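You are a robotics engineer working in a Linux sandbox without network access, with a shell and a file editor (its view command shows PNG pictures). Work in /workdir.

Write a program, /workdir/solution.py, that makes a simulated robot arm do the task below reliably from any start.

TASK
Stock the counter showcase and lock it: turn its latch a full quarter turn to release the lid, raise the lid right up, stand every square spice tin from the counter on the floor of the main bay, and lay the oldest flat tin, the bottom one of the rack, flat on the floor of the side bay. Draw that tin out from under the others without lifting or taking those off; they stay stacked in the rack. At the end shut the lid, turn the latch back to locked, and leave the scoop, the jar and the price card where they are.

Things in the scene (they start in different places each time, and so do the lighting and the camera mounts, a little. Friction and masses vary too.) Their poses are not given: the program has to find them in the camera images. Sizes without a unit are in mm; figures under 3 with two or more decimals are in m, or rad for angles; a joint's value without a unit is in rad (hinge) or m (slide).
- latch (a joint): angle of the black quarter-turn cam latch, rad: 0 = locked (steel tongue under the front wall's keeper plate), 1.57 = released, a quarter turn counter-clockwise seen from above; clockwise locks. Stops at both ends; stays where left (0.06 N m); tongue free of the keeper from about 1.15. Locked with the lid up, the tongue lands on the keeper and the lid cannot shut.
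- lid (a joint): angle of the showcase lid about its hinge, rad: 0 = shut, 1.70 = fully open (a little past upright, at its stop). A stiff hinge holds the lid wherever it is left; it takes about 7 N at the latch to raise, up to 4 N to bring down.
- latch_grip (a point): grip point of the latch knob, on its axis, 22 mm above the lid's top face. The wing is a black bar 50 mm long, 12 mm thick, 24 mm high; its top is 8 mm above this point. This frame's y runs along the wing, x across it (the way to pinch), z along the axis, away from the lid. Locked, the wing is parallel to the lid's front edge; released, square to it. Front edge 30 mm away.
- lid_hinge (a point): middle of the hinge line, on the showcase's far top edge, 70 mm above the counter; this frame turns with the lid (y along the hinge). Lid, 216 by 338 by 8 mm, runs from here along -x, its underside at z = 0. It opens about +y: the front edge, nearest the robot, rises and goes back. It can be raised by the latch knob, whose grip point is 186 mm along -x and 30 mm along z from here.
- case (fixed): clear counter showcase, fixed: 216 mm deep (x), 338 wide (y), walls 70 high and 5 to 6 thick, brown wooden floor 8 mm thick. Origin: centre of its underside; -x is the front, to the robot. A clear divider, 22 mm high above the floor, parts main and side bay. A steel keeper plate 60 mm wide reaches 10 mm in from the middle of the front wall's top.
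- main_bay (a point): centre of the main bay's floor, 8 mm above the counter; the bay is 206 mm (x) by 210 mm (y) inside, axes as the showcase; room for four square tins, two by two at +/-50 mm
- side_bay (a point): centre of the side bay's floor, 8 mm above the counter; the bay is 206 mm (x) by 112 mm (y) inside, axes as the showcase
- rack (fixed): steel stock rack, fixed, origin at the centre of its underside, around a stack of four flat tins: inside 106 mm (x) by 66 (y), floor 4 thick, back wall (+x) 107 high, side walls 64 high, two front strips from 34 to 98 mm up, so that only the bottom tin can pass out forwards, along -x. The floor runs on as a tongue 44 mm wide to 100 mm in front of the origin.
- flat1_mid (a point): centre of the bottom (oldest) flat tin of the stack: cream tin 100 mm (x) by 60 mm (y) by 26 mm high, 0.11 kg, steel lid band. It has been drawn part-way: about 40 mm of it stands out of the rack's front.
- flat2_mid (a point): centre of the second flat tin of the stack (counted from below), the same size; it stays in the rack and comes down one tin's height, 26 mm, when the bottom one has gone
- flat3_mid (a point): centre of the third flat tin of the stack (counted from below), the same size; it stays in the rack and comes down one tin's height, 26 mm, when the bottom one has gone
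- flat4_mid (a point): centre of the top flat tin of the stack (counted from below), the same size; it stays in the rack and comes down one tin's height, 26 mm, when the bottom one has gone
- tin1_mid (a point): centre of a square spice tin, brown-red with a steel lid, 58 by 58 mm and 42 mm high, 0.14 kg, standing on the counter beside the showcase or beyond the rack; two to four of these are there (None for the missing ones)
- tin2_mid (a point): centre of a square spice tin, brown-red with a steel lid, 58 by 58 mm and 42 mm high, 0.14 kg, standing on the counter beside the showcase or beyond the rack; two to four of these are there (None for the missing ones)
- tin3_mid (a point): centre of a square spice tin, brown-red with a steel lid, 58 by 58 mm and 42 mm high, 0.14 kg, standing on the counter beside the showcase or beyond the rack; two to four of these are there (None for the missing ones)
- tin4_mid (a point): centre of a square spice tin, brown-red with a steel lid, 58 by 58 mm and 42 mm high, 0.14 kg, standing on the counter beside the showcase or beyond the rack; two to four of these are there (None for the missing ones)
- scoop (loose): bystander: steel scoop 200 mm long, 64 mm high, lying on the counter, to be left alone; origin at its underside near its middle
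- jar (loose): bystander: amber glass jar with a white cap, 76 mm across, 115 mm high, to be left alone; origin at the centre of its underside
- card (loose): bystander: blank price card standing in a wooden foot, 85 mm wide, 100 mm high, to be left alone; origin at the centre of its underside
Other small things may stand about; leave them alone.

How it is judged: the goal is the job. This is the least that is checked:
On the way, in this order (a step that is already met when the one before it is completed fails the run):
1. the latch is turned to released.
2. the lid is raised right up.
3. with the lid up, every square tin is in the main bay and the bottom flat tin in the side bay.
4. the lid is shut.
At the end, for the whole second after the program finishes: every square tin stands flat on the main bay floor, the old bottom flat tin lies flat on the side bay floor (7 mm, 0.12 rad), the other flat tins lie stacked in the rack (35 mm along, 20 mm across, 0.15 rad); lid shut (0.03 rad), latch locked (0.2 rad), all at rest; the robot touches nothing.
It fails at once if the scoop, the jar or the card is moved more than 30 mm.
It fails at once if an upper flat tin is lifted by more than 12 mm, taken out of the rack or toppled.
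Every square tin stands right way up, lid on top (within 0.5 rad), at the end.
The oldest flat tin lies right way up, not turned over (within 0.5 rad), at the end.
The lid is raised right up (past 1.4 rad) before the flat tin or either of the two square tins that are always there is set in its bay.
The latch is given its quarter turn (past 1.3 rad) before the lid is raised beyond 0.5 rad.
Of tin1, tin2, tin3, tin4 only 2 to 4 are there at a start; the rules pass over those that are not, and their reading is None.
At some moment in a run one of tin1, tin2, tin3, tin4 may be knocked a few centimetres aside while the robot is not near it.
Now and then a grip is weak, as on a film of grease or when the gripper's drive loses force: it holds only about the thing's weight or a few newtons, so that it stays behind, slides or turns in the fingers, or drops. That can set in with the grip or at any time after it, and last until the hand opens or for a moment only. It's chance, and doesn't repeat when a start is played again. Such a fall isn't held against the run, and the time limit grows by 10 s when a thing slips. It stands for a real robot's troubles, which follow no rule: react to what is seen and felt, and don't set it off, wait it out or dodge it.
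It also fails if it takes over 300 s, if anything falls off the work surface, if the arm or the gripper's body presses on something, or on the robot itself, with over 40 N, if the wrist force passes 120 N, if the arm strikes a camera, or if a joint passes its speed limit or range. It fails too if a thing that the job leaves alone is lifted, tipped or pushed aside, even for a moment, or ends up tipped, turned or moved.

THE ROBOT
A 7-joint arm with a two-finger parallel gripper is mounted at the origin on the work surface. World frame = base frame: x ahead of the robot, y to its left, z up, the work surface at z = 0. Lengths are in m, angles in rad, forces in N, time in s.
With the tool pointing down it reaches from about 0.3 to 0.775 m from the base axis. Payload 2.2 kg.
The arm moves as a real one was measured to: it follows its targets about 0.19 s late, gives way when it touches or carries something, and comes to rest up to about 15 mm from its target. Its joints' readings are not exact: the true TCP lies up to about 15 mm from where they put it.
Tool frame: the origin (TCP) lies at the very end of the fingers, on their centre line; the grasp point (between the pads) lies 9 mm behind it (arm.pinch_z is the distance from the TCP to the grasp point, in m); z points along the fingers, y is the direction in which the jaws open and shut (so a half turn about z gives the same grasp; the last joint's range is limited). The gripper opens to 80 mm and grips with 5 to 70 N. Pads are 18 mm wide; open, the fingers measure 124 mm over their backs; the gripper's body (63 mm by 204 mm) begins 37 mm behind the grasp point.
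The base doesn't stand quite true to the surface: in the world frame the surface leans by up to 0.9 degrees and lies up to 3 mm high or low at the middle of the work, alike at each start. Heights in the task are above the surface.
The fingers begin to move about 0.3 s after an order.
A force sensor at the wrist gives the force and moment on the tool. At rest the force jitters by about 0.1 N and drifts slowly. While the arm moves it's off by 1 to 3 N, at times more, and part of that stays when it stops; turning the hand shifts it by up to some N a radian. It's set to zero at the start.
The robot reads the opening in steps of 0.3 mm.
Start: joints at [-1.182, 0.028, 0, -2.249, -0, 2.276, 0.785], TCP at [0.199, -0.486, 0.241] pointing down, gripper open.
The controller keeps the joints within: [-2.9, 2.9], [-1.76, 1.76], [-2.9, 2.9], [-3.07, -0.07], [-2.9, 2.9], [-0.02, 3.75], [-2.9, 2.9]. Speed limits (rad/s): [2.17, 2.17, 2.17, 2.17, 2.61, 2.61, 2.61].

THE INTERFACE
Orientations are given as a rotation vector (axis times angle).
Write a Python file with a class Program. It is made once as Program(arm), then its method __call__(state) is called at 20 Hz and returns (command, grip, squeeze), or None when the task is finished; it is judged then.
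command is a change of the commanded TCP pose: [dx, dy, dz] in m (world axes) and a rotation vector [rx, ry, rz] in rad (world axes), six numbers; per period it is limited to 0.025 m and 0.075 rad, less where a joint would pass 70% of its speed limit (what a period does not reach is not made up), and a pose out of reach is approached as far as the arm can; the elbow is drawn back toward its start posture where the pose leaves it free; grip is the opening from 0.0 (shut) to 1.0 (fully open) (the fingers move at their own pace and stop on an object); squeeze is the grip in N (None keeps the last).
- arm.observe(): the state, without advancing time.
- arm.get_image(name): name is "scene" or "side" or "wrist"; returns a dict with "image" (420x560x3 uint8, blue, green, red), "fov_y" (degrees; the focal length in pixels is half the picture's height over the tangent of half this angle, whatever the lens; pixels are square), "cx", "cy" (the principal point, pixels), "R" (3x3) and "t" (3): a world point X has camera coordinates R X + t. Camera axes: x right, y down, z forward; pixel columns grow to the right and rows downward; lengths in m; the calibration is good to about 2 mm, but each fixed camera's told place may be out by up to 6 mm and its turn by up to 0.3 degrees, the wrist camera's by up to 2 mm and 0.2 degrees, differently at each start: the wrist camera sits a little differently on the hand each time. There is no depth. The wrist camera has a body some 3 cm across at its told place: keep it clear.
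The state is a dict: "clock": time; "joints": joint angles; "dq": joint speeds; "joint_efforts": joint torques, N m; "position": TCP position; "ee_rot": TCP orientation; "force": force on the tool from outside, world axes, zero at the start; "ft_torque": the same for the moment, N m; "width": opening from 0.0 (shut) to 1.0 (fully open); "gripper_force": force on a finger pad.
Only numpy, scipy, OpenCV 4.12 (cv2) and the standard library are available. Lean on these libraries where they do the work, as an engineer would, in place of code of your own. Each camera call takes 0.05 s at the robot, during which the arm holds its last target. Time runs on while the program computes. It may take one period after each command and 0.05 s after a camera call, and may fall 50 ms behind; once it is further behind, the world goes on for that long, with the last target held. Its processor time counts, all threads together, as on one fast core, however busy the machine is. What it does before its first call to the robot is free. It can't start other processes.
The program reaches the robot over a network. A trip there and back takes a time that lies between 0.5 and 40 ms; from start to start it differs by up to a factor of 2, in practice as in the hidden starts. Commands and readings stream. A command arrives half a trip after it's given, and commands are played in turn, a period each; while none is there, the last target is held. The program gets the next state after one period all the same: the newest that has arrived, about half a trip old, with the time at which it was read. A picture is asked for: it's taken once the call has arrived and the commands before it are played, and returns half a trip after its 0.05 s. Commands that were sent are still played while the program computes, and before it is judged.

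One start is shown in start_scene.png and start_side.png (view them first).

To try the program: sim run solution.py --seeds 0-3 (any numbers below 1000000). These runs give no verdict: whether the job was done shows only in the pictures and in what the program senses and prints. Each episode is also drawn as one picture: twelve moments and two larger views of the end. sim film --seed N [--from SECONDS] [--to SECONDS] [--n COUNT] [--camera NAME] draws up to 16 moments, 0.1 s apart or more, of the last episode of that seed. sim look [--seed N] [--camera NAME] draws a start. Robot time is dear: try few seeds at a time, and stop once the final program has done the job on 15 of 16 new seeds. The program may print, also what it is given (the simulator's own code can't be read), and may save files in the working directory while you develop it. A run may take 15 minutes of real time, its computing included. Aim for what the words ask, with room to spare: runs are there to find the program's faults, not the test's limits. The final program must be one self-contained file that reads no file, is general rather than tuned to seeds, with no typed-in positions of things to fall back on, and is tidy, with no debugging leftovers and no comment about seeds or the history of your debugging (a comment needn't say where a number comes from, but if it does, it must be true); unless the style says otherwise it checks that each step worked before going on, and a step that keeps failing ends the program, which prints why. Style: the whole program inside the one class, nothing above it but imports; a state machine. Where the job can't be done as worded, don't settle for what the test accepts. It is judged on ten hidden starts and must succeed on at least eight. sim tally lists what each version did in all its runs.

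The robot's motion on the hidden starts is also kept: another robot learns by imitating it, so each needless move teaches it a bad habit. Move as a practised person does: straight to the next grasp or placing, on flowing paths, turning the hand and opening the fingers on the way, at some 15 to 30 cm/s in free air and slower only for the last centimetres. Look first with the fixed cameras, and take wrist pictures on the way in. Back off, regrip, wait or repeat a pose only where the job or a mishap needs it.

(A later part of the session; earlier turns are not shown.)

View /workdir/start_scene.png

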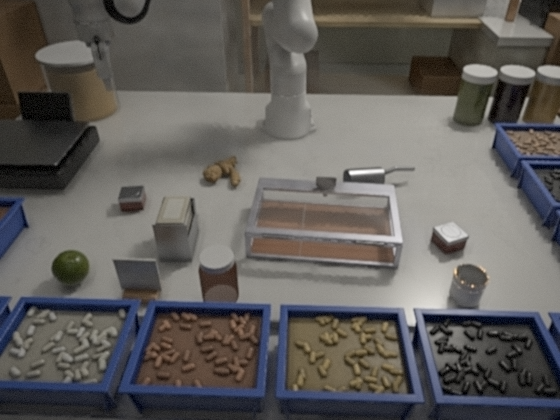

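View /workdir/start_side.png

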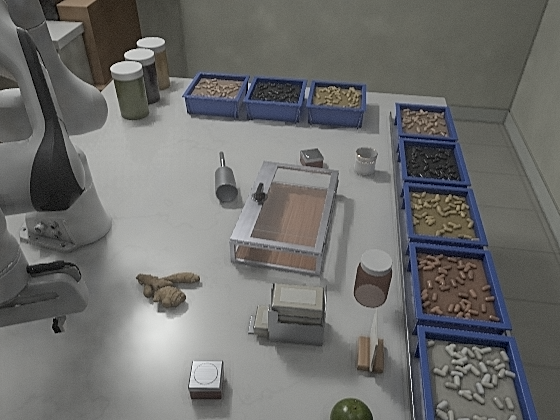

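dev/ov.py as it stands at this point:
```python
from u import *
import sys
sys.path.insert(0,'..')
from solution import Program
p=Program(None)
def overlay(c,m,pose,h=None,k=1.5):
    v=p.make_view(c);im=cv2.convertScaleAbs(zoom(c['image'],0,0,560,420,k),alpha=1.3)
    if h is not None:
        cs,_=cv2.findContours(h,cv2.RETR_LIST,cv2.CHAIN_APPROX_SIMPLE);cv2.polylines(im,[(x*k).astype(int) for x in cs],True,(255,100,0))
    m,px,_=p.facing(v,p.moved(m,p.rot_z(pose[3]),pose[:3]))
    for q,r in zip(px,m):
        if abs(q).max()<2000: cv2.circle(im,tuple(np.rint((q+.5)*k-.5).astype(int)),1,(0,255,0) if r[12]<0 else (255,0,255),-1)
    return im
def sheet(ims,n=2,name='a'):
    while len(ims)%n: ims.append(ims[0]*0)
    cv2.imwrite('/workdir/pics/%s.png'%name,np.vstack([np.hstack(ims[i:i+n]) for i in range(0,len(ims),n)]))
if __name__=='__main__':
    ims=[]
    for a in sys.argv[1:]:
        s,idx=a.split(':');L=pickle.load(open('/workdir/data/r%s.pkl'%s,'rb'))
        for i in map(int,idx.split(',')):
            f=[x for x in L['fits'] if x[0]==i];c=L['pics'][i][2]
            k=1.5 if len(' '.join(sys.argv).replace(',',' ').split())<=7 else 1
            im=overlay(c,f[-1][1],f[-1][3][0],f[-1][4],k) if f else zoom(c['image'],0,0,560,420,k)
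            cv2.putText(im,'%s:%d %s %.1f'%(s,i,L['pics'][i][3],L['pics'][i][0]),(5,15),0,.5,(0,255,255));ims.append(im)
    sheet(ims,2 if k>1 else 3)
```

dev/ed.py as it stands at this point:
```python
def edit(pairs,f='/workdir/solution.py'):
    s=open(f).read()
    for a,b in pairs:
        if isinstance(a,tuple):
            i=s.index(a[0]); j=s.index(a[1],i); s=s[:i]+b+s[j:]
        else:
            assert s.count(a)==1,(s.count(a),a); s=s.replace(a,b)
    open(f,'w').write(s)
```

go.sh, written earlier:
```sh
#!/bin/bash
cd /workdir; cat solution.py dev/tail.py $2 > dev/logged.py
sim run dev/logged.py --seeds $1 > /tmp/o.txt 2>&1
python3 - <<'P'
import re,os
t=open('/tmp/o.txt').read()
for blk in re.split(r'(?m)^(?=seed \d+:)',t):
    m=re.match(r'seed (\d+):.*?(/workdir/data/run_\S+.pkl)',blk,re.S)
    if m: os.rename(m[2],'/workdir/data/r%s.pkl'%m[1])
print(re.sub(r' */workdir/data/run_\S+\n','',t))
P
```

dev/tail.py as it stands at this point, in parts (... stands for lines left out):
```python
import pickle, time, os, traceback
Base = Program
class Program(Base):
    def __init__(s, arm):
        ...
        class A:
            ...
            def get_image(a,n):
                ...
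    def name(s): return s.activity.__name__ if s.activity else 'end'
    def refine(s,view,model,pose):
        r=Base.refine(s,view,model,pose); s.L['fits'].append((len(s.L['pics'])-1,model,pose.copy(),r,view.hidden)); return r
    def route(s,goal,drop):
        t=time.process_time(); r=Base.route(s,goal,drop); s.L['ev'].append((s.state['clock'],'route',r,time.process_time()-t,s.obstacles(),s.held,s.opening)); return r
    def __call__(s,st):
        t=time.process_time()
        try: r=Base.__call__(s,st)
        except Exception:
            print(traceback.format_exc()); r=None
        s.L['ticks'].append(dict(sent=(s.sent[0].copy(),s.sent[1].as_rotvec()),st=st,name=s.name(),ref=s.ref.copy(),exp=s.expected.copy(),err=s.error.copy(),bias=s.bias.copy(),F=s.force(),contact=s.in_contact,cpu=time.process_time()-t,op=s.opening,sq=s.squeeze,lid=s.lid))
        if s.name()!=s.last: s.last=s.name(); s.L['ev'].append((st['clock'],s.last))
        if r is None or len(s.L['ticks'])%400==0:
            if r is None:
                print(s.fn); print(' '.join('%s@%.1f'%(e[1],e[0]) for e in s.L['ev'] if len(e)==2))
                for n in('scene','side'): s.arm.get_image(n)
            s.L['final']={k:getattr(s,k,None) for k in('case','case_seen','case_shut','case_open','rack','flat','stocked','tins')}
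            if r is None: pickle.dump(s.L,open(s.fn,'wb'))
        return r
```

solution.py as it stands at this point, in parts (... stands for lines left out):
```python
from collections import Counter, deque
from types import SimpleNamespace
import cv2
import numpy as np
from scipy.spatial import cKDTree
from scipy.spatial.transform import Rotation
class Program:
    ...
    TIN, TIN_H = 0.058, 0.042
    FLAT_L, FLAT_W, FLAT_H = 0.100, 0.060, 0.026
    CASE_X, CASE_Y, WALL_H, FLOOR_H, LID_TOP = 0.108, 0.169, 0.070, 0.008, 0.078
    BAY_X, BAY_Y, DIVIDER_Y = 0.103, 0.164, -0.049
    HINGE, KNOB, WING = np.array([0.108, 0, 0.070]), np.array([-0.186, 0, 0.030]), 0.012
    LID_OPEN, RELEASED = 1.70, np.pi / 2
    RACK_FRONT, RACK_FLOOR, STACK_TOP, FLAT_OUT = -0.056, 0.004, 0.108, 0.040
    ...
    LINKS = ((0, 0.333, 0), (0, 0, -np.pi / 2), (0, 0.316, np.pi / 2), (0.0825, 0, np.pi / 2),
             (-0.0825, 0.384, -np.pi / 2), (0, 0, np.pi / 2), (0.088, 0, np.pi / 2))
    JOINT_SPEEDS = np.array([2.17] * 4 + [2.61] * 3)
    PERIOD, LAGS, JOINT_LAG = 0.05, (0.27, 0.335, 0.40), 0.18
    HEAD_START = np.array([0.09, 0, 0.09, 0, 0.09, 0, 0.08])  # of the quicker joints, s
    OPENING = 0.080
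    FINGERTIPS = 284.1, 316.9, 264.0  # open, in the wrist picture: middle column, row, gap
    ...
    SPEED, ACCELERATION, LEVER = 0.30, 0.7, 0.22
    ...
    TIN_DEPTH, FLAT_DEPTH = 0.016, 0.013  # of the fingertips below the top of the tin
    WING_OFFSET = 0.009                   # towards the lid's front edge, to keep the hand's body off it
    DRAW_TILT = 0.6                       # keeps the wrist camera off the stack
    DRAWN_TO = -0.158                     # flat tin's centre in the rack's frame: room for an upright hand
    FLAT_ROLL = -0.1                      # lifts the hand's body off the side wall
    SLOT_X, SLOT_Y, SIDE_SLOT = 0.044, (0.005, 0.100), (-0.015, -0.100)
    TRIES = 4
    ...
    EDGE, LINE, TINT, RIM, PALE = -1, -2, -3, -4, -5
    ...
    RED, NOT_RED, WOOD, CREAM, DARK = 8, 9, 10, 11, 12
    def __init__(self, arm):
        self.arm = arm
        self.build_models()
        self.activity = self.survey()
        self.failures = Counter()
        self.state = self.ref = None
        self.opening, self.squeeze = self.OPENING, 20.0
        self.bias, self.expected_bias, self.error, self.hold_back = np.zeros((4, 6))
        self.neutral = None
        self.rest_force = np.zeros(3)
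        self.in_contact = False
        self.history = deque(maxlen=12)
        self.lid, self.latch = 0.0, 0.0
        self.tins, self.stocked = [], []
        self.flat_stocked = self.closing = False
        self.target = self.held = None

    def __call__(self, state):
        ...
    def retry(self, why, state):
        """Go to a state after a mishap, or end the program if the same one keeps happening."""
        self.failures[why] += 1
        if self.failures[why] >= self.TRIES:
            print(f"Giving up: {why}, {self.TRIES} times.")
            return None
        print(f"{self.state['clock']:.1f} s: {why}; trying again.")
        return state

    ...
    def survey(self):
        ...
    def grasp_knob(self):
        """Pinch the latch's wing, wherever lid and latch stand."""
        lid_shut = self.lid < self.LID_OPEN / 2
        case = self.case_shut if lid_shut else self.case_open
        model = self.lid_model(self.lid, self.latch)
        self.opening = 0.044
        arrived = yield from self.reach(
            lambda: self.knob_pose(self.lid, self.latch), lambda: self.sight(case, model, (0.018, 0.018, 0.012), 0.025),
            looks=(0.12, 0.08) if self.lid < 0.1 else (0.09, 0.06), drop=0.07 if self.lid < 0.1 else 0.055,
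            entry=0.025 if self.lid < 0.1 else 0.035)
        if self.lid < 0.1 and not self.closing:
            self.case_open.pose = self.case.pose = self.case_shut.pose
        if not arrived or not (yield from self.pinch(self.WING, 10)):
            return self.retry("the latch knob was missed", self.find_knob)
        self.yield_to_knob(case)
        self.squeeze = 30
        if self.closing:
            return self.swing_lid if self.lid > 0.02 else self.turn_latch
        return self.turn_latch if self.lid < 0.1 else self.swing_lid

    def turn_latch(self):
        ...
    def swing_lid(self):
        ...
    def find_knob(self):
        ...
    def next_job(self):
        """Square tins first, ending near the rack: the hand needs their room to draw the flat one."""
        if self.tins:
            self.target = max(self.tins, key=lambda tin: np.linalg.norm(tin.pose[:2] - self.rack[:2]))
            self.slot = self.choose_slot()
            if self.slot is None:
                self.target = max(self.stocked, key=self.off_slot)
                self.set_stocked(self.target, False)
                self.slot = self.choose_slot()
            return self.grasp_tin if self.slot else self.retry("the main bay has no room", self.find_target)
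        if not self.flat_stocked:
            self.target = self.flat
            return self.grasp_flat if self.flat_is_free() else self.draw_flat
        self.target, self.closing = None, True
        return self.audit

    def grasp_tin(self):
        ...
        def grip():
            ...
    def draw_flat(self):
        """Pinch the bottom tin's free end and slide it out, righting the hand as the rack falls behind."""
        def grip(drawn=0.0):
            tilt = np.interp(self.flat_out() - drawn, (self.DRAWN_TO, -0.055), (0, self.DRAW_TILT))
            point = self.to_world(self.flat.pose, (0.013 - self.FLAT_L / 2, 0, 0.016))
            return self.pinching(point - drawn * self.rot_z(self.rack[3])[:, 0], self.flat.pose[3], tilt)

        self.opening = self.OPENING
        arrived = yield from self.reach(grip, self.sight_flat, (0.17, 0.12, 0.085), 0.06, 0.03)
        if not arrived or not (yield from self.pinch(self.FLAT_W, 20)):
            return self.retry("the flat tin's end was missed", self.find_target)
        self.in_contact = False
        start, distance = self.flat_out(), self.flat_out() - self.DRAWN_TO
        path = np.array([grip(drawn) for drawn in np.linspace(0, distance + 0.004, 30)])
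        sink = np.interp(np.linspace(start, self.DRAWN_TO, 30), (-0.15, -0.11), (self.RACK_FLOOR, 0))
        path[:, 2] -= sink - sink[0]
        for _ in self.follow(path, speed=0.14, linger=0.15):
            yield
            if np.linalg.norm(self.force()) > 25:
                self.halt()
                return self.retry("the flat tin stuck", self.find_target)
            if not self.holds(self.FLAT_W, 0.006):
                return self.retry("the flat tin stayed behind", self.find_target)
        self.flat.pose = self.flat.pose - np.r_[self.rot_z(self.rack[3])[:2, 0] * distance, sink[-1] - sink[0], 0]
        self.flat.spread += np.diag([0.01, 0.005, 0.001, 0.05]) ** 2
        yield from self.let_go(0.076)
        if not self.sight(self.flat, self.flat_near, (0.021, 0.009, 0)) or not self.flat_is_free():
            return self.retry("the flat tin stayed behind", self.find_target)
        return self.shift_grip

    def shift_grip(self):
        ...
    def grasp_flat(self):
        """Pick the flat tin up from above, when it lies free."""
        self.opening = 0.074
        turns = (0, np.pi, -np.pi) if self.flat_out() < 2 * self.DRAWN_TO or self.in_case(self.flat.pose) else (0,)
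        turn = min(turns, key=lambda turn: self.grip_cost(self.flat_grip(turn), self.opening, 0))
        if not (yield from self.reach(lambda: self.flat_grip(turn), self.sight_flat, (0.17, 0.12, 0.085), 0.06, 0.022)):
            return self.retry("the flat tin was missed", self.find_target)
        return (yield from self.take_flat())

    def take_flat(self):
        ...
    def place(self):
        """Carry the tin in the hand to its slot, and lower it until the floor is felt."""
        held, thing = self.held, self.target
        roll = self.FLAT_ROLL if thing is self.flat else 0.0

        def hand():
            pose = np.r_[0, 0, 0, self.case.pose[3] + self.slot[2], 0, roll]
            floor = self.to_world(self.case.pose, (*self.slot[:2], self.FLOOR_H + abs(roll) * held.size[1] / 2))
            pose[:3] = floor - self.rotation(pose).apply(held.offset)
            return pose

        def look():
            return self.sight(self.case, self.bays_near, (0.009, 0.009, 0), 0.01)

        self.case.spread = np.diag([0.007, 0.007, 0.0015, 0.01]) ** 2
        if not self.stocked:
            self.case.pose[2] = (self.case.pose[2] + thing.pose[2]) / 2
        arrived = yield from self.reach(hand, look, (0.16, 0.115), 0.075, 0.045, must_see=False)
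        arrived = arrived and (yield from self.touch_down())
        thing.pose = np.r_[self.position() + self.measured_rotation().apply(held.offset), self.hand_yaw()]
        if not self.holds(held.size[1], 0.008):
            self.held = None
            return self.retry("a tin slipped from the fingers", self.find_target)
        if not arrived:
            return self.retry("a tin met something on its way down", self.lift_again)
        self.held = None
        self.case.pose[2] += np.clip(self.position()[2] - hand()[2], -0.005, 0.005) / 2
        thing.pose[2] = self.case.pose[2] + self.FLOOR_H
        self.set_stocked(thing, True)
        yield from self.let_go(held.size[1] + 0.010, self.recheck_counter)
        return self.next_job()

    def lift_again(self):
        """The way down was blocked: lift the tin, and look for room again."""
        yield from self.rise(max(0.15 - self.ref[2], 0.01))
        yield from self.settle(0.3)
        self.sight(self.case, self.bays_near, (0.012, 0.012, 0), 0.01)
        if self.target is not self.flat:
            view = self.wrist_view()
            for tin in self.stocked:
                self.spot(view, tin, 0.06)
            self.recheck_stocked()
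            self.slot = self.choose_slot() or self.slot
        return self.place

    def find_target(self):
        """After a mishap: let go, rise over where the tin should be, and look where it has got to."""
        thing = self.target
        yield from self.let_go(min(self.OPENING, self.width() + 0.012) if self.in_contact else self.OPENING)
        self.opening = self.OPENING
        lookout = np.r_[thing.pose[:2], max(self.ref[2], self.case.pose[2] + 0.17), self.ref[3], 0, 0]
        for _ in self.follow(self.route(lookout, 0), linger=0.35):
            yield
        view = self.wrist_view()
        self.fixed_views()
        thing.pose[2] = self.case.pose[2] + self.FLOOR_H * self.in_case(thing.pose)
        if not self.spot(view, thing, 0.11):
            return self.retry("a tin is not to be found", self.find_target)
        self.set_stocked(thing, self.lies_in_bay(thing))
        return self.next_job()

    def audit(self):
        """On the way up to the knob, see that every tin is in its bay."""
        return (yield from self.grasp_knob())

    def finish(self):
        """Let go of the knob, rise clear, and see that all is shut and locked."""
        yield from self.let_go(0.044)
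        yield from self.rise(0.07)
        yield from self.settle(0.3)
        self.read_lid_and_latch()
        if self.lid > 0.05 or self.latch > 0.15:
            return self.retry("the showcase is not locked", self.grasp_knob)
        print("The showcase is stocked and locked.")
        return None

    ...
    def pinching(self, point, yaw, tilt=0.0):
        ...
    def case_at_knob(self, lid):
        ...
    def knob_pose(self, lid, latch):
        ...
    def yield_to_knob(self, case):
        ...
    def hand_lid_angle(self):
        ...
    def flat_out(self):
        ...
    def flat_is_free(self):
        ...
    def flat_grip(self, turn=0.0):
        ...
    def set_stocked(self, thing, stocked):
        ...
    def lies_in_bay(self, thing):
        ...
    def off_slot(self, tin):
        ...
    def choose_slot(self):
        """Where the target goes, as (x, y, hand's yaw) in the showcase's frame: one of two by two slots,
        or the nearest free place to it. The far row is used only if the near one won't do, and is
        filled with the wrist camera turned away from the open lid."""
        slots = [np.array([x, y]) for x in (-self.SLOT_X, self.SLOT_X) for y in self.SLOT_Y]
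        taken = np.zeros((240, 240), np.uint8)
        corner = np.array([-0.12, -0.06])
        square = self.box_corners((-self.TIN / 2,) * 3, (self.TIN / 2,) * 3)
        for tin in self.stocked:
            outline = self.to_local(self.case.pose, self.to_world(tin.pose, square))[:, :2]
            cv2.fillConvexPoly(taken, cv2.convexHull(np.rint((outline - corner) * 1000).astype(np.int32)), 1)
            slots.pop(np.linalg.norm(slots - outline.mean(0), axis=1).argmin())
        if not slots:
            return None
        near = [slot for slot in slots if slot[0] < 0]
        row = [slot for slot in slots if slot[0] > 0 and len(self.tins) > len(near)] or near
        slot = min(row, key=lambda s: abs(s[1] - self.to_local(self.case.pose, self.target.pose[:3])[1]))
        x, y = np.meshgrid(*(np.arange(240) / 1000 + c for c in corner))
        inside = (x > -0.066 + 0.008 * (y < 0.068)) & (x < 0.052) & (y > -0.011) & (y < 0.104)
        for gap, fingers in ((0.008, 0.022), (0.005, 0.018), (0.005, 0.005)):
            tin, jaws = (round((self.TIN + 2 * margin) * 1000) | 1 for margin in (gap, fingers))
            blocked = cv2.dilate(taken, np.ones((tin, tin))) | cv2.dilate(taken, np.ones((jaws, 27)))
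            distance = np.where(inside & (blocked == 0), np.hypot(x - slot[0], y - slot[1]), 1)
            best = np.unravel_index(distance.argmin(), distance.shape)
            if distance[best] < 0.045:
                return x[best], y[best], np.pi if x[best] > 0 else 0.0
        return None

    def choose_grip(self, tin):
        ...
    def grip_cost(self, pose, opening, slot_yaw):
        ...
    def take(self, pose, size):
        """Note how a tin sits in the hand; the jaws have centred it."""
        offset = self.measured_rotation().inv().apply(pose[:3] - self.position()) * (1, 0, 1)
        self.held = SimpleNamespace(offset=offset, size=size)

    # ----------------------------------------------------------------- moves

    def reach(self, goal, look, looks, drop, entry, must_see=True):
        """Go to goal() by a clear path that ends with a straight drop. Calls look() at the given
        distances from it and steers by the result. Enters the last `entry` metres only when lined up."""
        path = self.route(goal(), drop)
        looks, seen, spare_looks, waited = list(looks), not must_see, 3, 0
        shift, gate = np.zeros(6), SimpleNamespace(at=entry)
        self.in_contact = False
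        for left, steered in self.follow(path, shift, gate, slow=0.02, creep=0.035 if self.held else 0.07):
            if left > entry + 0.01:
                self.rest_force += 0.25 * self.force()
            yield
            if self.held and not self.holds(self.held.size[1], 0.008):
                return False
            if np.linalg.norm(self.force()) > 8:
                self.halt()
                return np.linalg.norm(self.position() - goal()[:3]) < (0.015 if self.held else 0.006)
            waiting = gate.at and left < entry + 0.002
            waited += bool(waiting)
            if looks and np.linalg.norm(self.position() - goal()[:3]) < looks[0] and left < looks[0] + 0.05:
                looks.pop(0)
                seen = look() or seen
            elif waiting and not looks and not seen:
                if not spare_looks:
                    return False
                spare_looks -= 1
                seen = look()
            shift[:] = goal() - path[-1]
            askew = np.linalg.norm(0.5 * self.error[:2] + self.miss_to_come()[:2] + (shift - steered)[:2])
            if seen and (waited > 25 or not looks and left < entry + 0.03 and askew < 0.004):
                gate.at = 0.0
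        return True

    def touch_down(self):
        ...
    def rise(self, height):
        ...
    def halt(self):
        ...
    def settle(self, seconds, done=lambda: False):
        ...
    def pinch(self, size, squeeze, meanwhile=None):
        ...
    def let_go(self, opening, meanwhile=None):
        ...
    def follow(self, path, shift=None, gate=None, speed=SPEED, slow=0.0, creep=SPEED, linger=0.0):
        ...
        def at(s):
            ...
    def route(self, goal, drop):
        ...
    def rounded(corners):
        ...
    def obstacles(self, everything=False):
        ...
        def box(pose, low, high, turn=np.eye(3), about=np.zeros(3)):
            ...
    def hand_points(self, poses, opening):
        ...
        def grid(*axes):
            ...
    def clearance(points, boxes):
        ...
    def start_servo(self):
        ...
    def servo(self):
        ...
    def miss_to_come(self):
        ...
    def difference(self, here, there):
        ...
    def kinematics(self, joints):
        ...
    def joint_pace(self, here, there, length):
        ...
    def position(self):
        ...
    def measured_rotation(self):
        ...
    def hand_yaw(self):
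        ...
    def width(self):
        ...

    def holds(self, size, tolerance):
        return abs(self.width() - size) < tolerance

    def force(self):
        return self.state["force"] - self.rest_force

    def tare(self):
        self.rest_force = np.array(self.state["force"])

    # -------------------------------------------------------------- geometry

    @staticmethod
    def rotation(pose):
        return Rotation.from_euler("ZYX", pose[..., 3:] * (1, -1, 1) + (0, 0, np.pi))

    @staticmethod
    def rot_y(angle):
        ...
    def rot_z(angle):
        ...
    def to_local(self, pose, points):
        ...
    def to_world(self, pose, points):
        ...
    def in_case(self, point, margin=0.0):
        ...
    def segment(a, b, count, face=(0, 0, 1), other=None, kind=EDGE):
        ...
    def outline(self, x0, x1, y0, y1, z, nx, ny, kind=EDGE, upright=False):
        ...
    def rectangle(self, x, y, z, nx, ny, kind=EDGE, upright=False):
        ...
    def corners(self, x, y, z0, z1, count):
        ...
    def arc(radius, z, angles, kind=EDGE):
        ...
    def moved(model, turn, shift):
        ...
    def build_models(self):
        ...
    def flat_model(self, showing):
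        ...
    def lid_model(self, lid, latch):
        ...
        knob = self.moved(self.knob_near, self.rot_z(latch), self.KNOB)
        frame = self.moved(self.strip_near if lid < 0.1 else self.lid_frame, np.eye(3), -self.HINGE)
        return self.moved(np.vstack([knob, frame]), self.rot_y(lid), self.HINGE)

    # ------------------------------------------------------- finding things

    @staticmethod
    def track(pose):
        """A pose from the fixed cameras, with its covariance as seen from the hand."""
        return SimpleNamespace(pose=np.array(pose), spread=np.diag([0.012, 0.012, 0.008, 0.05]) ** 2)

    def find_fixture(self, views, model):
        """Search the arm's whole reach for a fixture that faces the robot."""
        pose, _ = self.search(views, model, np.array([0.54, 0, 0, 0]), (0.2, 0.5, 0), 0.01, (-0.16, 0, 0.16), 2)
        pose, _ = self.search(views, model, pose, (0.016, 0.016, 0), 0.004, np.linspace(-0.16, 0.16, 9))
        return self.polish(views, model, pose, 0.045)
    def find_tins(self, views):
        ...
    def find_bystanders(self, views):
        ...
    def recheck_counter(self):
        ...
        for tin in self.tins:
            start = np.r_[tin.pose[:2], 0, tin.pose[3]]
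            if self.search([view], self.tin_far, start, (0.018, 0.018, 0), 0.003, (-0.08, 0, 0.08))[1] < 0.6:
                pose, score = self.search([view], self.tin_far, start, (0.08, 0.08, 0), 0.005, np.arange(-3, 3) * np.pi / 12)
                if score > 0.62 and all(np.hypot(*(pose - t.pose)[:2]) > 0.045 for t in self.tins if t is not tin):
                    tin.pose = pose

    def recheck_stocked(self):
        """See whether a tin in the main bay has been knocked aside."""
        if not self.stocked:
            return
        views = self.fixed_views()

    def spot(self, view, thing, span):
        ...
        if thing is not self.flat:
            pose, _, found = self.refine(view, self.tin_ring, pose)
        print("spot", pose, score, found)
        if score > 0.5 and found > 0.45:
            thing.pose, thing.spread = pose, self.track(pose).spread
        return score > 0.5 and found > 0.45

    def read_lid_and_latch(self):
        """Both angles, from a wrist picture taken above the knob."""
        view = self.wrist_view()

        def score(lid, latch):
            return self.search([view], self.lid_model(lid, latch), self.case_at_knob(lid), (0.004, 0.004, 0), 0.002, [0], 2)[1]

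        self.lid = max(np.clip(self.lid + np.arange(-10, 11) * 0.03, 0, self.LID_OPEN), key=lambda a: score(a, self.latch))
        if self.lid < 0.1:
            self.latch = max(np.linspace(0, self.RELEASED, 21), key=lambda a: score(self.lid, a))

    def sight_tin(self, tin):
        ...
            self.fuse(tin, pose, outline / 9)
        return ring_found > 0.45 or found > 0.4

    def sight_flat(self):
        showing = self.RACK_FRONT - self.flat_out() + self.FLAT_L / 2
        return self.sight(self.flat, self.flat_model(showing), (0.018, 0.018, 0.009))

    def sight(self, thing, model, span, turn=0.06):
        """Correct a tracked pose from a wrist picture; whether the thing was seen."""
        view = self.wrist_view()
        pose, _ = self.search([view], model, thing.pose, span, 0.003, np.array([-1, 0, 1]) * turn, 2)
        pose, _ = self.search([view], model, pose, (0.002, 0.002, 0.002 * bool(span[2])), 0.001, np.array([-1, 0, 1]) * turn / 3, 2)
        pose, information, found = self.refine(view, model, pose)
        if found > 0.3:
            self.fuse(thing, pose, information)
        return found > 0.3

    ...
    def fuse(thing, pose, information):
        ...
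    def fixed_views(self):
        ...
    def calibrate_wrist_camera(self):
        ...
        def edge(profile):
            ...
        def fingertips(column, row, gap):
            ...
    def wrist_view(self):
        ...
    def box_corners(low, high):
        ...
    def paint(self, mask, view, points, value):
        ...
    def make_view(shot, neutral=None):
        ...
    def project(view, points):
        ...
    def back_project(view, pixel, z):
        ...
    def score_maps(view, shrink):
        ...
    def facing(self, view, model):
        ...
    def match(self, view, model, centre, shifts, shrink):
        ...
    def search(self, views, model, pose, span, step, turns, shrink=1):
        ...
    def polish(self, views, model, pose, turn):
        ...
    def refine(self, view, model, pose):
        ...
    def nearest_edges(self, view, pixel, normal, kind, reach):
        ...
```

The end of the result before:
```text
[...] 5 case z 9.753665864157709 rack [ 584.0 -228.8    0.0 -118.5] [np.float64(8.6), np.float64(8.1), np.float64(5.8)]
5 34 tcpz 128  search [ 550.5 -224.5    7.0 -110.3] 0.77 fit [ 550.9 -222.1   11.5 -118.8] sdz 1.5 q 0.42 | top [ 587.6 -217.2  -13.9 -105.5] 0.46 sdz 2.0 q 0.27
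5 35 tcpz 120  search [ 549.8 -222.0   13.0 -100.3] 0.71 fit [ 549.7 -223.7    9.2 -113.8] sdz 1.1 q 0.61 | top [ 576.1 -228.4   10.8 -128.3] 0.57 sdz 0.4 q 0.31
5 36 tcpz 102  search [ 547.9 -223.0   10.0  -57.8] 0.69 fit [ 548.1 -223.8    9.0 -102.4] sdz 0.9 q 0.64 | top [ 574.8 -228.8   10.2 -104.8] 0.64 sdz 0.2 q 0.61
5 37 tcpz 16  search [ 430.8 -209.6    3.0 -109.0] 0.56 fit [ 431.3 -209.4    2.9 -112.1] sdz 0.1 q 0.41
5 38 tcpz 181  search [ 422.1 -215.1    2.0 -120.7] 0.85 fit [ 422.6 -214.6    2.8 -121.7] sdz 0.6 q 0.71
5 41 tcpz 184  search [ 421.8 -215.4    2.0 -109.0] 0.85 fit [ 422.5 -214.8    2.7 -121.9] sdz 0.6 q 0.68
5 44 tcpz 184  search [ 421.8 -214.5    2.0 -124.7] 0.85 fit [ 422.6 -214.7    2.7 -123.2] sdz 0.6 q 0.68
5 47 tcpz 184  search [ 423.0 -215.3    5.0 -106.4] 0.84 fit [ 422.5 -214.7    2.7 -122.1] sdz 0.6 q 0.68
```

```bash
cd /workdir/dev; cat > m4.py <<'E'
from ov import *
import time
np.set_printoptions(precision=0,suppress=True,linewidth=220,floatmode='fixed')
ims=[]
for s in (2,3,4,5):
    L=pickle.load(open('/workdir/data/r%d.pkl'%s,'rb'));F=L['final'];P=L['pics']
    tp=[e[0] for e in L['ev'] if len(e)==2 and e[1]=='place']
    for i in range(3,len(P)-1):
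        if P[i][1]=='scene' and P[i+1][1]=='side':
            n=min(sum(t<P[i][0]-.5 for t in tp),len(F['stocked']))
            views=[p.make_view(P[k][2]) for k in(i,i+1)]
            print(s,i,P[i][3],'%.1f'%P[i][0])
            o=[cv2.convertScaleAbs(P[k][2]['image']) for k in(i,i+1)]
            for t in F['stocked'][:n]:
                st=np.r_[p.to_world(F['case_seen'],p.to_local(F['case'].pose,t.pose[:3])),t.pose[3]];st[2]=.008
                r=[p.search([v],p.tin_far,st,(.012,.012,0),.003,(-.08,0,.08)) for v in views]
                w=[p.search([v],p.tin_far,st+(.03,.01,0,.3),(.012,.012,0),.003,(-.08,0,.08))[1] for v in views]
                print('   ',[( (a-st)*1000,round(float(b),2)) for a,b in r],np.round(w,2)*100)
            if s in(2,4) and len(ims)<12 and P[i][3]!='find_target':
                for k in(i,i+1):
                    c=P[k][2];u,v=proj(c,F['case_seen'][:3]).astype(int);ims.append(zoom(c['image'],u-80,v-70,u+80,v+50,2.6))
sheet(ims,4)
E
python3 m4.py
```

View /workdir/pics/a.png

```text
2 14 grasp_tin 20.7
    [(array([ -9.,   0.,   0., -80.]), 0.64), (array([0., 9., 0., 0.]), 0.9)] [35. 54.]
2 22 grasp_tin 29.2
    [(array([ -9.,   0.,   0., -80.]), 0.63), (array([0., 3., 0., 0.]), 0.76)] [36. 48.]
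    [(array([-3.,  3.,  0.,  0.]), 0.65), (array([3., 6., 0., 0.]), 1.01)] [36. 59.]
2 30 grasp_tin 38.7
    [(array([ -9.,   3.,   0., -80.]), 0.62), (array([0., 3., 0., 0.]), 0.77)] [36. 48.]
    [(array([-3.,  3.,  0.,  0.]), 0.67), (array([3., 6., 0., 0.]), 1.02)] [34. 58.]
    [(array([3., 0., 0., 0.]), 0.62), (array([12.,  3.,  0., 80.]), 0.4)] [38. 35.]
2 39 find_target 52.8
    [(array([ -9.,   3.,   0., -80.]), 0.65), (array([  0.,   6.,   0., -80.]), 0.79)] [35. 49.]
    [(array([-3.,  3.,  0.,  0.]), 0.66), (array([3., 6., 0., 0.]), 1.05)] [34. 61.]
    [(array([ 3., -3.,  0.,  0.]), 0.61), (array([ 9.,  0.,  0., 80.]), 1.04)] [38. 71.]
    [(array([ 6., -3.,  0.,  0.]), 0.63), (array([6., 3., 0., 0.]), 0.77)] [35. 50.]
2 42 find_target 54.5
    [(array([ -9.,   3.,   0., -80.]), 0.65), (array([0., 6., 0., 0.]), 0.79)] [36. 49.]
    [(array([-3.,  3.,  0.,  0.]), 0.67), (array([3., 6., 0., 0.]), 1.05)] [35. 61.]
    [(array([ 3., -3.,  0.,  0.]), 0.6), (array([9., 0., 0., 0.]), 1.04)] [38. 71.]
    [(array([ 6., -3.,  0.,  0.]), 0.63), (array([6., 3., 0., 0.]), 0.78)] [35. 49.]
2 45 find_target 56.1
    [(array([ -9.,   3.,   0., -80.]), 0.64), (array([0., 6., 0., 0.]), 0.8)] [35. 49.]
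    [(array([-3.,  3.,  0.,  0.]), 0.67), (array([3., 6., 0., 0.]), 1.05)] [35. 61.]
    [(array([ 3., -3.,  0.,  0.]), 0.61), (array([ 9.,  0.,  0., 80.]), 1.04)] [38. 71.]
    [(array([ 6., -3.,  0.,  0.]), 0.63), (array([6., 3., 0., 0.]), 0.77)] [35. 49.]
2 48 find_target 57.8
    [(array([ -9.,   3.,   0., -80.]), 0.65), (array([0., 6., 0., 0.]), 0.79)] [35. 49.]
    [(array([-3.,  3.,  0.,  0.]), 0.66), (array([3., 6., 0., 0.]), 1.05)] [34. 60.]
    [(array([ 3., -3.,  0.,  0.]), 0.6), (array([9., 0., 0., 0.]), 1.05)] [38. 71.]
    [(array([ 6., -3.,  0.,  0.]), 0.63), (array([6., 3., 0., 0.]), 0.77)] [36. 49.]
2 50 end 57.8
    [(array([ -9.,   3.,   0., -80.]), 0.65), (array([0., 6., 0., 0.]), 0.79)] [36. 49.]
    [(array([-3.,  3.,  0.,  0.]), 0.66), (array([3., 6., 0., 0.]), 1.06)] [35. 61.]
    [(array([3., 0., 0., 0.]), 0.62), (array([9., 0., 0., 0.]), 1.04)] [39. 71.]
    [(array([ 6., -3.,  0.,  0.]), 0.62), (array([6., 3., 0., 0.]), 0.77)] [36. 49.]
3 14 grasp_tin 21.6
    [(array([ -3.,   0.,   0., -80.]), 0.68), (array([ 0., -6.,  0.,  0.]), 0.86)] [43. 47.]
3 23 find_target 35.2
    [(array([ -3.,   0.,   0., -80.]), 0.68), (array([0., 3., 0., 0.]), 0.76)] [42. 42.]
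    [(array([ 0., -3.,  0., 80.]), 0.72), (array([ 3., -3.,  0.,  0.]), 1.0)] [44. 54.]
3 33 end 50.7
    [(array([ -3.,  12.,   0., -80.]), 0.56), (array([  0.,  12.,   0., -80.]), 0.56)] [35. 36.]
    [(array([12.,  9.,  0., 80.]), 0.41), (array([  6., -12.,   0.,   0.]), 0.36)] [33. 19.]
4 14 grasp_tin 21.8
    [(array([-6.,  3.,  0.,  0.]), 0.66), (array([3., 6., 0., 0.]), 0.76)] [39. 57.]
4 22 grasp_tin 31.3
    [(array([-6.,  3.,  0.,  0.]), 0.66), (array([3., 6., 0., 0.]), 0.75)] [40. 58.]
    [(array([ 0., -3.,  0.,  0.]), 0.77), (array([  9.,   0.,   0., -80.]), 0.47)] [45. 43.]
4 31 find_target 45.6
    [(array([ -6.,   0.,   0., -80.]), 0.66), (array([3., 6., 0., 0.]), 0.75)] [39. 56.]
    [(array([ 0., -3.,  0.,  0.]), 0.73), (array([12.,  0.,  0.,  0.]), 0.84)] [43. 64.]
    [(array([  0.,   0.,   0., -80.]), 0.65), (array([12.,  6.,  0.,  0.]), 0.71)] [51. 56.]
4 41 end 61.4
    [(array([-9.,  3.,  0.,  0.]), 0.62), (array([3., 6., 0., 0.]), 0.48)] [36. 38.]
    [(array([ 3., -3.,  0.,  0.]), 0.52), (array([9., 3., 0., 0.]), 0.51)] [36. 39.]
    [(array([ 0.,  0.,  0., 80.]), 0.53), (array([9., 0., 0., 0.]), 0.45)] [45. 37.]
5 14 grasp_tin 21.8
    [(array([  0.,  -3.,   0., -80.]), 0.6), (array([ 0.,  6.,  0., 80.]), 0.86)] [39. 48.]
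5 22 grasp_tin 30.5
    [(array([  0.,  -3.,   0., -80.]), 0.68), (array([ 0.,  6.,  0., 80.]), 0.74)] [41. 44.]
    [(array([ 12.,  -6.,   0., -80.]), 0.68), (array([3., 6., 0., 0.]), 1.02)] [48. 66.]
5 30 grasp_tin 40.2
    [(array([ 0., -3.,  0.,  0.]), 0.68), (array([ 0.,  6.,  0., 80.]), 0.73)] [42. 44.]
    [(array([ 3., -3.,  0.,  0.]), 0.66), (array([3., 6., 0., 0.]), 1.01)] [47. 66.]
    [(array([ 9., -6.,  0.,  0.]), 0.67), (array([12.,  6.,  0., 80.]), 0.34)] [41. 30.]
5 39 find_target 54.8
    [(array([  0.,  -3.,   0., -80.]), 0.7), (array([ 0.,  6.,  0., 80.]), 0.74)] [42. 45.]
    [(array([ 3., -3.,  0.,  0.]), 0.66), (array([3., 6., 0., 0.]), 1.03)] [46. 66.]
    [(array([ 3., -9.,  0., 80.]), 0.67), (array([9., 3., 0., 0.]), 1.04)] [43. 71.]
    [(array([ 6., -9.,  0.,  0.]), 0.65), (array([ 6.,  6.,  0., 80.]), 0.72)] [43. 49.]
5 42 find_target 56.4
    [(array([  0.,  -3.,   0., -80.]), 0.69), (array([ 0.,  6.,  0., 80.]), 0.74)] [41. 45.]
    [(array([ 3., -3.,  0.,  0.]), 0.66), (array([3., 6., 0., 0.]), 1.02)] [46. 65.]
    [(array([ 9., -6.,  0.,  0.]), 0.67), (array([9., 3., 0., 0.]), 1.04)] [43. 73.]
    [(array([ 3., -9.,  0.,  0.]), 0.64), (array([ 6., 12.,  0., 80.]), 0.72)] [42. 49.]
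5 45 find_target 58.1
    [(array([  0.,  -3.,   0., -80.]), 0.68), (array([0., 3., 0., 0.]), 0.74)] [42. 44.]
    [(array([ 3., -3.,  0.,  0.]), 0.66), (array([3., 6., 0., 0.]), 1.02)] [47. 66.]
    [(array([ 9., -6.,  0.,  0.]), 0.67), (array([9., 3., 0., 0.]), 1.04)] [43. 72.]
    [(array([ 3., -9.,  0.,  0.]), 0.65), (array([ 6.,  6.,  0., 80.]), 0.73)] [43. 49.]
5 48 find_target 59.7
    [(array([-3., -3.,  0.,  0.]), 0.68), (array([0., 3., 0., 0.]), 0.74)] [41. 44.]
    [(array([ 3., -3.,  0.,  0.]), 0.65), (array([3., 6., 0., 0.]), 1.02)] [46. 65.]
    [(array([ 9., -6.,  0.,  0.]), 0.66), (array([9., 3., 0., 0.]), 1.04)] [43. 72.]
    [(array([ 6., -9.,  0.,  0.]), 0.65), (array([ 6.,  6.,  0., 80.]), 0.73)] [43. 49.]
5 50 end 59.7
    [(array([  0.,  -3.,   0., -80.]), 0.68), (array([ 0.,  6.,  0., 80.]), 0.74)] [42. 45.]
    [(array([ 3., -3.,  0.,  0.]), 0.67), (array([3., 6., 0., 0.]), 1.02)] [46. 66.]
    [(array([ 9., -6.,  0.,  0.]), 0.66), (array([9., 3., 0., 0.]), 1.04)] [43. 72.]
    [(array([ 3., -9.,  0.,  0.]), 0.66), (array([ 6., 12.,  0., 80.]), 0.72)] [43. 48.]
```

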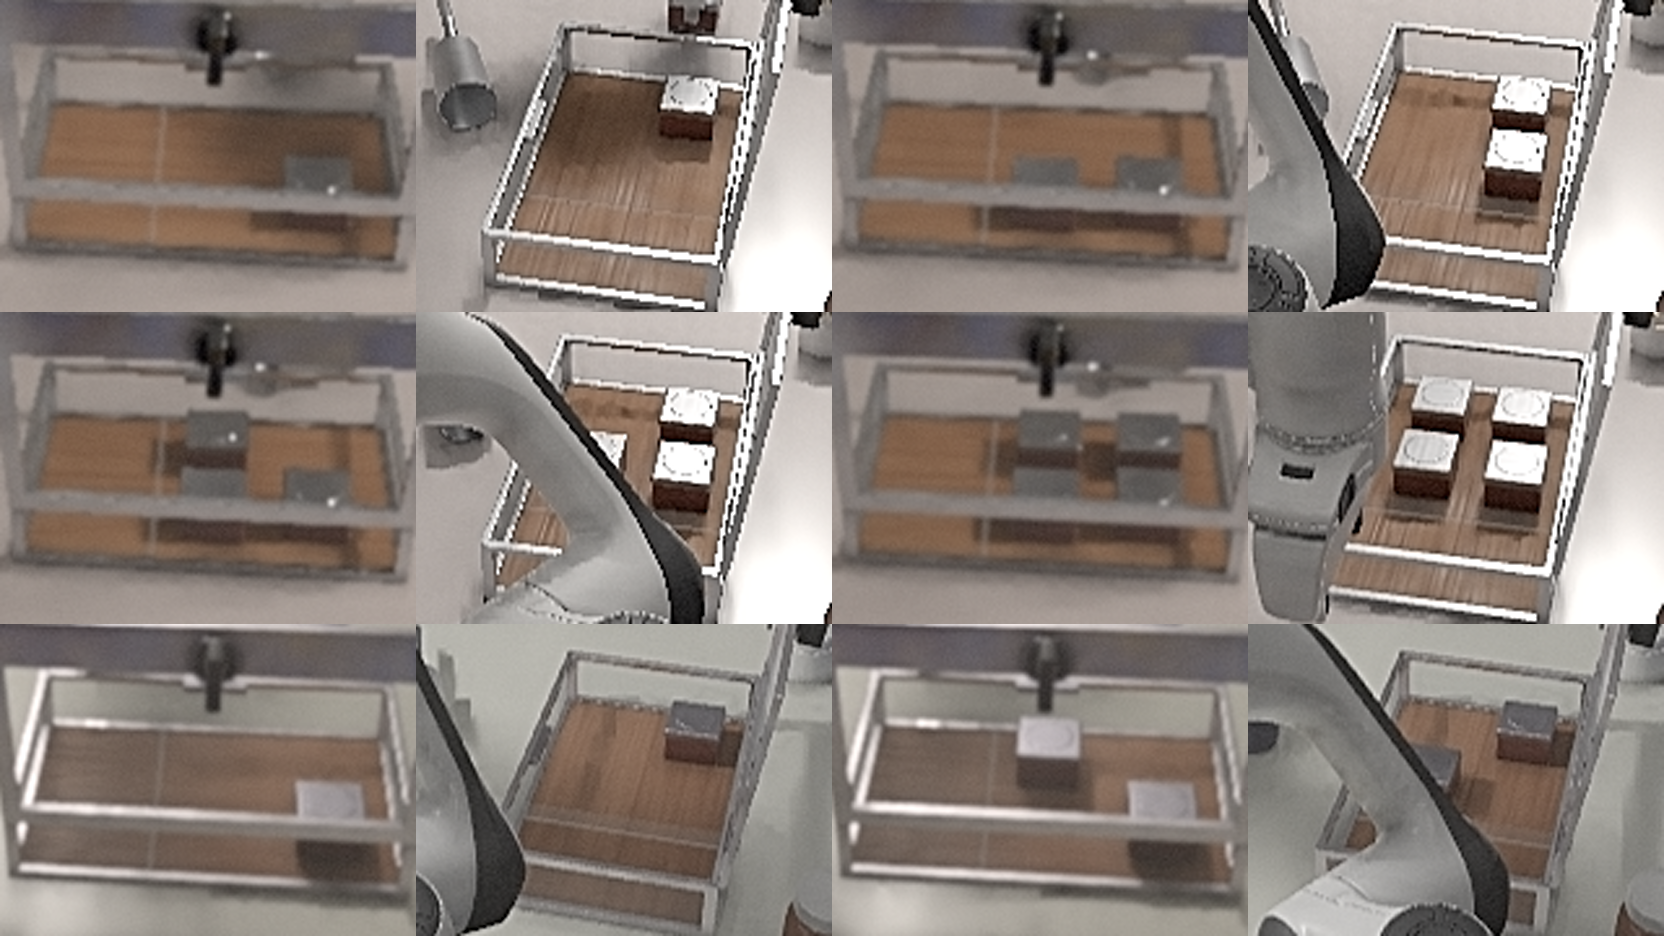

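```bash
cd /workdir/dev; cat > e2.py <<'E'
from ed import edit
edit([
("""        self.failures[why] += 1
        if self.failures[why] >= self.TRIES:
""","""        self.failures[why, id(self.target)] += 1
        if self.failures[why, id(self.target)] >= self.TRIES:
"""),
("    TRIES = 4\n","    TRIES = 5\n"),
("""        self.flat_stocked = self.closing = False
""","""        self.flat_stocked = self.audited = self.closing = False
"""),
("""            entry=0.025 if self.lid < 0.1 else 0.035)
""","""            entry=0.025 if self.lid < 0.1 else 0.035, alarms=self.audit())
        if self.closing and self.target:
            self.closing = False
            return self.retry("a tin is not in its bay", self.find_target)
"""),
("""        self.target, self.closing = None, True
        return self.audit
""","""        self.target, self.closing, self.audited = None, True, False
        return self.grasp_knob
"""),
(("    def audit(self):","    def finish(self):"),""),
("""        self.opening = self.OPENING
        arrived = yield from self.reach(grip, self.sight_flat, (0.17, 0.12, 0.085), 0.06, 0.03)
""","""        self.opening = self.OPENING
        self.flat.pose[2] = self.case.pose[2] + self.RACK_FLOOR
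        self.flat.spread = np.diag([0.012, 0.012, 0.003, 0.02]) ** 2
        arrived = yield from self.reach(grip, self.sight_flat, (0.17, 0.12, 0.085), 0.06, 0.03)
"""),
("""        self.flat.spread += np.diag([0.01, 0.005, 0.001, 0.05]) ** 2
        yield from self.let_go(0.076)
        if not self.sight(self.flat, self.flat_near, (0.021, 0.009, 0)) or not self.flat_is_free():
""","""        self.flat.spread += np.diag([0.01, 0.005, 0.005, 0.05]) ** 2
        yield from self.let_go(0.076)
        self.sight(self.flat, self.flat_near, (0.021, 0.009, 0.009), shrink=4)
        if not self.flat_is_free():
"""),
("""        yield from self.let_go(held.size[1] + 0.010, self.recheck_counter)
""","""        yield from self.let_go(held.size[1] + 0.010, self.recheck_counter if self.tins or thing is not self.flat else self.seek_leftovers)
"""),
("""            self.recheck_stocked()
            self.slot""","""            self.slot"""),
(("    def find_target(self):","    def finish(self):"),'''    def find_target(self):
        """After a mishap: let go, rise over where the tin should be, and look where it has got to."""
        thing = self.target
        yield from self.let_go(min(self.OPENING, self.width() + 0.012) if self.in_contact else self.OPENING)
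        self.opening = self.OPENING
        x, y, _ = self.to_local(self.case.pose, thing.pose[:3])
        lookout = self.to_world(self.case.pose, (min(x, -0.02) if abs(y) < 0.29 else x, y, 0.17))
        for _ in self.follow(self.route(np.r_[lookout, self.ref[3], 0, 0], 0), linger=0.35):
            yield
        if self.spot(self.wrist_view(), thing, 0.12):
            self.set_stocked(thing, self.lies_in_bay(thing))
        elif thing.doubtful:
            self.tins = [tin for tin in self.tins if tin is not thing]
        else:
            strays = self.new_tins() if thing is not self.flat else []
            thing.pose = strays[0] if strays else thing.pose
            return self.retry("a tin is not to be found standing upright", self.find_target)
        return self.next_job()

'''),
("""    def reach(self, goal, look, looks, drop, entry, must_see=True):
        \"\"\"Go to goal() by a clear path that ends with a straight drop. Calls look() at the given
        distances from it and steers by the result. Enters the last `entry` metres only when lined up.\"\"\"
""","""    def reach(self, goal, look, looks, drop, entry, must_see=True, alarms=iter(())):
        \"\"\"Go to goal() by a clear path that ends with a straight drop; whether it got there. Calls look() at
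        the given distances from it and steers by the result. Enters the last `entry` metres only when lined up.\"\"\"
"""),
("""            if self.held and not self.holds(self.held.size[1], 0.008):
                return False
""","""            if self.held and not self.holds(self.held.size[1], 0.008) or next(alarms, False):
                return False
"""),
(("    def tare(self):","    # -------------------------------------------------------------- geometry"),""),
("""    def track(pose):
        \"\"\"A pose from the fixed cameras, with its covariance as seen from the hand.\"\"\"
        return SimpleNamespace(pose=np.array(pose), spread=np.diag([0.012, 0.012, 0.008, 0.05]) ** 2)
""","""    def track(pose, doubtful=False):
        \"\"\"A pose from the fixed cameras, with its covariance as seen from the hand.\"\"\"
        return SimpleNamespace(pose=np.array(pose), spread=np.diag([0.012, 0.012, 0.008, 0.05]) ** 2, doubtful=doubtful)
"""),
(("    def recheck_stocked(self):","    def read_lid_and_latch(self):"),'''    def new_tins(self):
        """Poses of the tins on the counter that are not known to be there."""
        known = [tin.pose for tin in self.tins if tin is not self.target]
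        return [pose for pose in self.find_tins(self.fixed_views()) if all(np.hypot(*(pose - k)[:2]) > 0.045 for k in known)]

    def seek_leftovers(self):
        """See whether a tin has been overlooked."""
        if len(self.stocked) < 4:
            self.tins = [self.track(pose, doubtful=True) for pose in self.new_tins()[:4 - len(self.stocked)]]

    def recheck_stocked(self):
        """See whether a tin in the main bay has been knocked aside."""
        views = self.fixed_views() if self.stocked else []
        for tin in self.stocked:
            x, y, _ = self.to_local(self.case.pose, tin.pose[:3])
            start = np.r_[self.to_world(self.case_seen, (x, y, self.FLOOR_H)), tin.pose[3]]
            _, scores = self.polish(views, self.tin_far, start, 0.08)
            if (scores > (0.58, 0.7)).any():
                continue
            pose, _ = self.search(views, self.tin_far, start, (0.06, 0.06, 0), 0.005, np.arange(-3, 3) * np.pi / 12)
            pose, better = self.polish(views, self.tin_far, pose, 0.15)
            pose[:3] = self.to_world(self.case.pose, self.to_local(self.case_seen, pose[:3]))
            apart = all(np.hypot(*(pose - other.pose)[:2]) > 0.045 for other in self.stocked if other is not tin)
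            if apart and better.mean() > scores.mean() + 0.08:
                tin.pose, tin.spread = pose, np.diag([0.006, 0.006, 0.003, 0.1]) ** 2

    def audit(self):
        """On the way up to shut the lid, see that every tin is in its bay. Yields whether one is amiss."""
        if self.audited or not self.closing:
            return
        while self.position()[2] < self.case.pose[2] + 0.2:
            yield False
        view = self.wrist_view()
        for thing in (*self.stocked, self.flat):
            yield False
            if not (self.spot(view, thing, 0.016) or self.spot(view, thing, 0.08)) or not self.lies_in_bay(thing):
                self.target = thing
                yield True
        self.audited = True

    def spot(self, view, thing, span):
        """Look for a tin, lying level at any yaw, within `span` of where it was; whether it was found."""
        others = [tin for tin in self.tins + self.stocked if tin is not thing]
        model, turns = (self.flat_near, 20) if thing is self.flat else (self.tin_near, 10)
        view = SimpleNamespace(**{**vars(view), "hidden": view.hidden.copy(), "maps": {}})
        top = self.box_corners((-0.022, -0.022, self.TIN_H), (0.022, 0.022, self.TIN_H))
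        for tin in others:
            self.paint(view.hidden, view, self.to_world(tin.pose, top), 1)
        self.paint(view.hidden, view, self.to_world(self.rack, self.box_corners((-0.056, -0.037, 0.07), (0.056, 0.037, 0.12))), 1)
        start = np.r_[thing.pose[:2], self.case.pose[2] + self.FLOOR_H * self.in_case(thing.pose), thing.pose[3]]
        pose, _ = self.search([view], model, start, (span, span, 0), 0.004, (np.arange(turns) - turns / 2) * np.pi / 20, 2)
        pose, score = self.search([view], model, pose, (0.006, 0.006, 0.012), 0.002, (-0.07, 0, 0.07), 2)
        pose, _, found = self.refine(view, model, pose)
        if thing is not self.flat:
            pose, _, found = self.refine(view, self.tin_ring, pose)
        if score < 0.5 or found < 0.45 or any(np.hypot(*(pose - tin.pose)[:2]) < 0.02 for tin in others):
            return False
        thing.pose, thing.spread, thing.doubtful = pose, np.diag([0.002, 0.002, 0.002, 0.02]) ** 2, False
        return True

'''),
("""    def sight(self, thing, model, span, turn=0.06):""","""    def sight(self, thing, model, span, turn=0.06, shrink=2):"""),
("""span, 0.003, np.array([-1, 0, 1]) * turn, 2)""","""span, 0.003, np.array([-1, 0, 1]) * turn, shrink)"""),
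("""        square = self.box_corners((-self.TIN / 2,) * 3, (self.TIN / 2,) * 3)
        for tin in self.stocked:
""","""        for tin in self.stocked:
            square = self.box_corners((-1, -1, 0), (1, 1, 0)) * (self.TIN / 2 + np.sqrt(tin.spread[0, 0]))
"""),
("""        self.held = SimpleNamespace(offset=offset, size=size)
""","""        self.held = SimpleNamespace(offset=offset, size=size)
        self.target.doubtful = False
"""),
("""        self.opening = 0.074
""","""        self.opening, self.flat.spread = 0.074, self.track(self.flat.pose).spread
"""),
])
E
python3 e2.py
python3 - <<'E'
s=open('/workdir/dev/tail.py').read()
s=s.replace("    def route(s","""    def spot(s,view,thing,span):
        p0=thing.pose.copy();t=time.process_time();r=Base.spot(s,view,thing,span)
        print('   spot %.1f'%s.state['clock'],'flat' if thing is s.flat else 'tin',span,r,np.round((thing.pose-p0)*1000),'q%.2f'%s.L['fits'][-1][3][2],'cpu%.2f'%(time.process_time()-t)) if (not r or span>.02 or s.L['fits'][-1][3][2]<.55) else None
        return r
    def recheck_stocked(s):
        a=[t.pose.copy() for t in s.stocked];Base.recheck_stocked(s)
        for x,t in zip(a,s.stocked):
            if (x!=t.pose).any(): print('   bay knock %.1f'%s.state['clock'],np.round((t.pose-x)*1000))
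    def recheck_counter(s):
        a=[t.pose.copy() for t in s.tins];Base.recheck_counter(s)
        for x,t in zip(a,s.tins):
            if (x!=t.pose).any(): print('   counter knock %.1f'%s.state['clock'],np.round((t.pose-x)*1000))
    def route(s""",1)
s=s.replace("                for n in('scene'","""                T=s.L['ticks'];w=[k['st']['clock'] for k in T if k['op']==0 and 1<k['st']['gripper_force']<.5*k['sq'] and k['sq']>15]
                print('   weak:',' '.join('%.1f'%x for i,x in enumerate(w) if i==0 or x-w[i-1]>.3 or i==len(w)-1 or w[i+1]-x>.3))
                for n in('scene'""")
open('/workdir/dev/tail.py','w').write(s)
E
./go.sh 2-5
```

```text
seed 2: ran (67.06 s, 0.29 s of it while the program computed)
  peaks (forces smoothed over 0.04 s; joint_speed as a share of its limit): {'wrist_N': 17.73, 'joint_speed': 0.57}
  printed:
    The showcase is stocked and locked.
    survey@0.0 grasp_knob@0.0 turn_latch@4.8 swing_lid@6.7 grasp_tin@9.4 place@13.9 grasp_tin@17.9 place@21.5 grasp_tin@25.5 place@30.0 grasp_tin@34.8 place@39.2 draw_flat@44.2 shift_grip@50.4 place@51.6 grasp_knob@55.9 swing_lid@59.8 turn_latch@62.1 finish@63.9 end@65.4
       weak: 4.8 51.5 59.8
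seed 3: ran (48.68 s, 0.2 s of it while the program computed)
  peaks (forces smoothed over 0.04 s; joint_speed as a share of its limit): {'wrist_N': 20.52, 'joint_speed': 0.55}
  printed:
       spot 39.2 tin 0.016 False [0. 0. 0. 0.] q0.38 cpu0.01
       spot 39.2 tin 0.08 True [-10.  28.  -6.   7.] q0.81 cpu0.03
    The showcase is stocked and locked.
    survey@0.0 grasp_knob@0.0 turn_latch@4.7 swing_lid@6.6 grasp_tin@9.5 place@13.7 grasp_tin@17.7 place@22.1 draw_flat@26.8 shift_grip@32.8 place@34.0 grasp_knob@38.0 swing_lid@41.4 turn_latch@43.9 finish@45.7 end@47.1
       weak: 4.7 41.4
seed 4: ran (66.59 s, 0.3 s of it while the program computed)
  peaks (forces smoothed over 0.04 s; joint_speed as a share of its limit): {'wrist_N': 18.99, 'joint_speed': 0.55}
  printed:
       spot 50.2 tin 0.016 False [0. 0. 0. 0.] q0.41 cpu0.01
       spot 50.2 tin 0.08 False [0. 0. 0. 0.] q0.41 cpu0.03
    50.2 s: a tin is not in its bay; trying again.
       spot 52.3 tin 0.12 True [ -2.  -1.  -0. -13.] q0.82 cpu0.04
    55.4 s: the latch knob was missed; trying again.
    The showcase is stocked and locked.
    survey@0.0 grasp_knob@0.0 turn_latch@4.9 swing_lid@6.8 grasp_tin@9.8 place@14.2 grasp_tin@17.7 place@22.5 grasp_tin@27.5 place@32.0 draw_flat@37.1 shift_grip@43.3 place@44.6 grasp_knob@49.0 find_target@50.2 grasp_knob@52.3 find_knob@55.4 grasp_knob@56.9 swing_lid@59.2 turn_latch@61.7 finish@63.6 end@65.0
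       weak: 4.9 14.1 59.2
seed 5: ran (74.22 s, 0.45 s of it while the program computed)
  peaks (forces smoothed over 0.04 s; joint_speed as a share of its limit): {'wrist_N': 16.78, 'joint_speed': 0.59}
  printed:
    54.5 s: a tin slipped from the fingers; trying again.
       spot 56.8 flat 0.12 True [ -4.  -2. -24. -12.] q0.70 cpu0.19
    The showcase is stocked and locked.
    survey@0.0 grasp_knob@0.0 turn_latch@5.0 swing_lid@6.8 grasp_tin@9.6 place@14.0 grasp_tin@18.7 place@22.1 grasp_tin@26.6 place@30.7 grasp_tin@36.1 place@40.7 draw_flat@46.3 shift_grip@52.7 place@53.9 find_target@54.5 grasp_flat@56.8 place@59.0 grasp_knob@63.2 swing_lid@66.7 turn_latch@69.2 finish@71.0 end@72.5
       weak: 5.0 53.8 54.4 66.7
seed 2 drawn, picture: /workdir/pics/film_29_2.png
seed 3 drawn, picture: /workdir/pics/film_29_3.png
seed 4 drawn, picture: /workdir/pics/film_29_4.png
seed 5 drawn, picture: /workdir/pics/film_29_5.png
4 run
```

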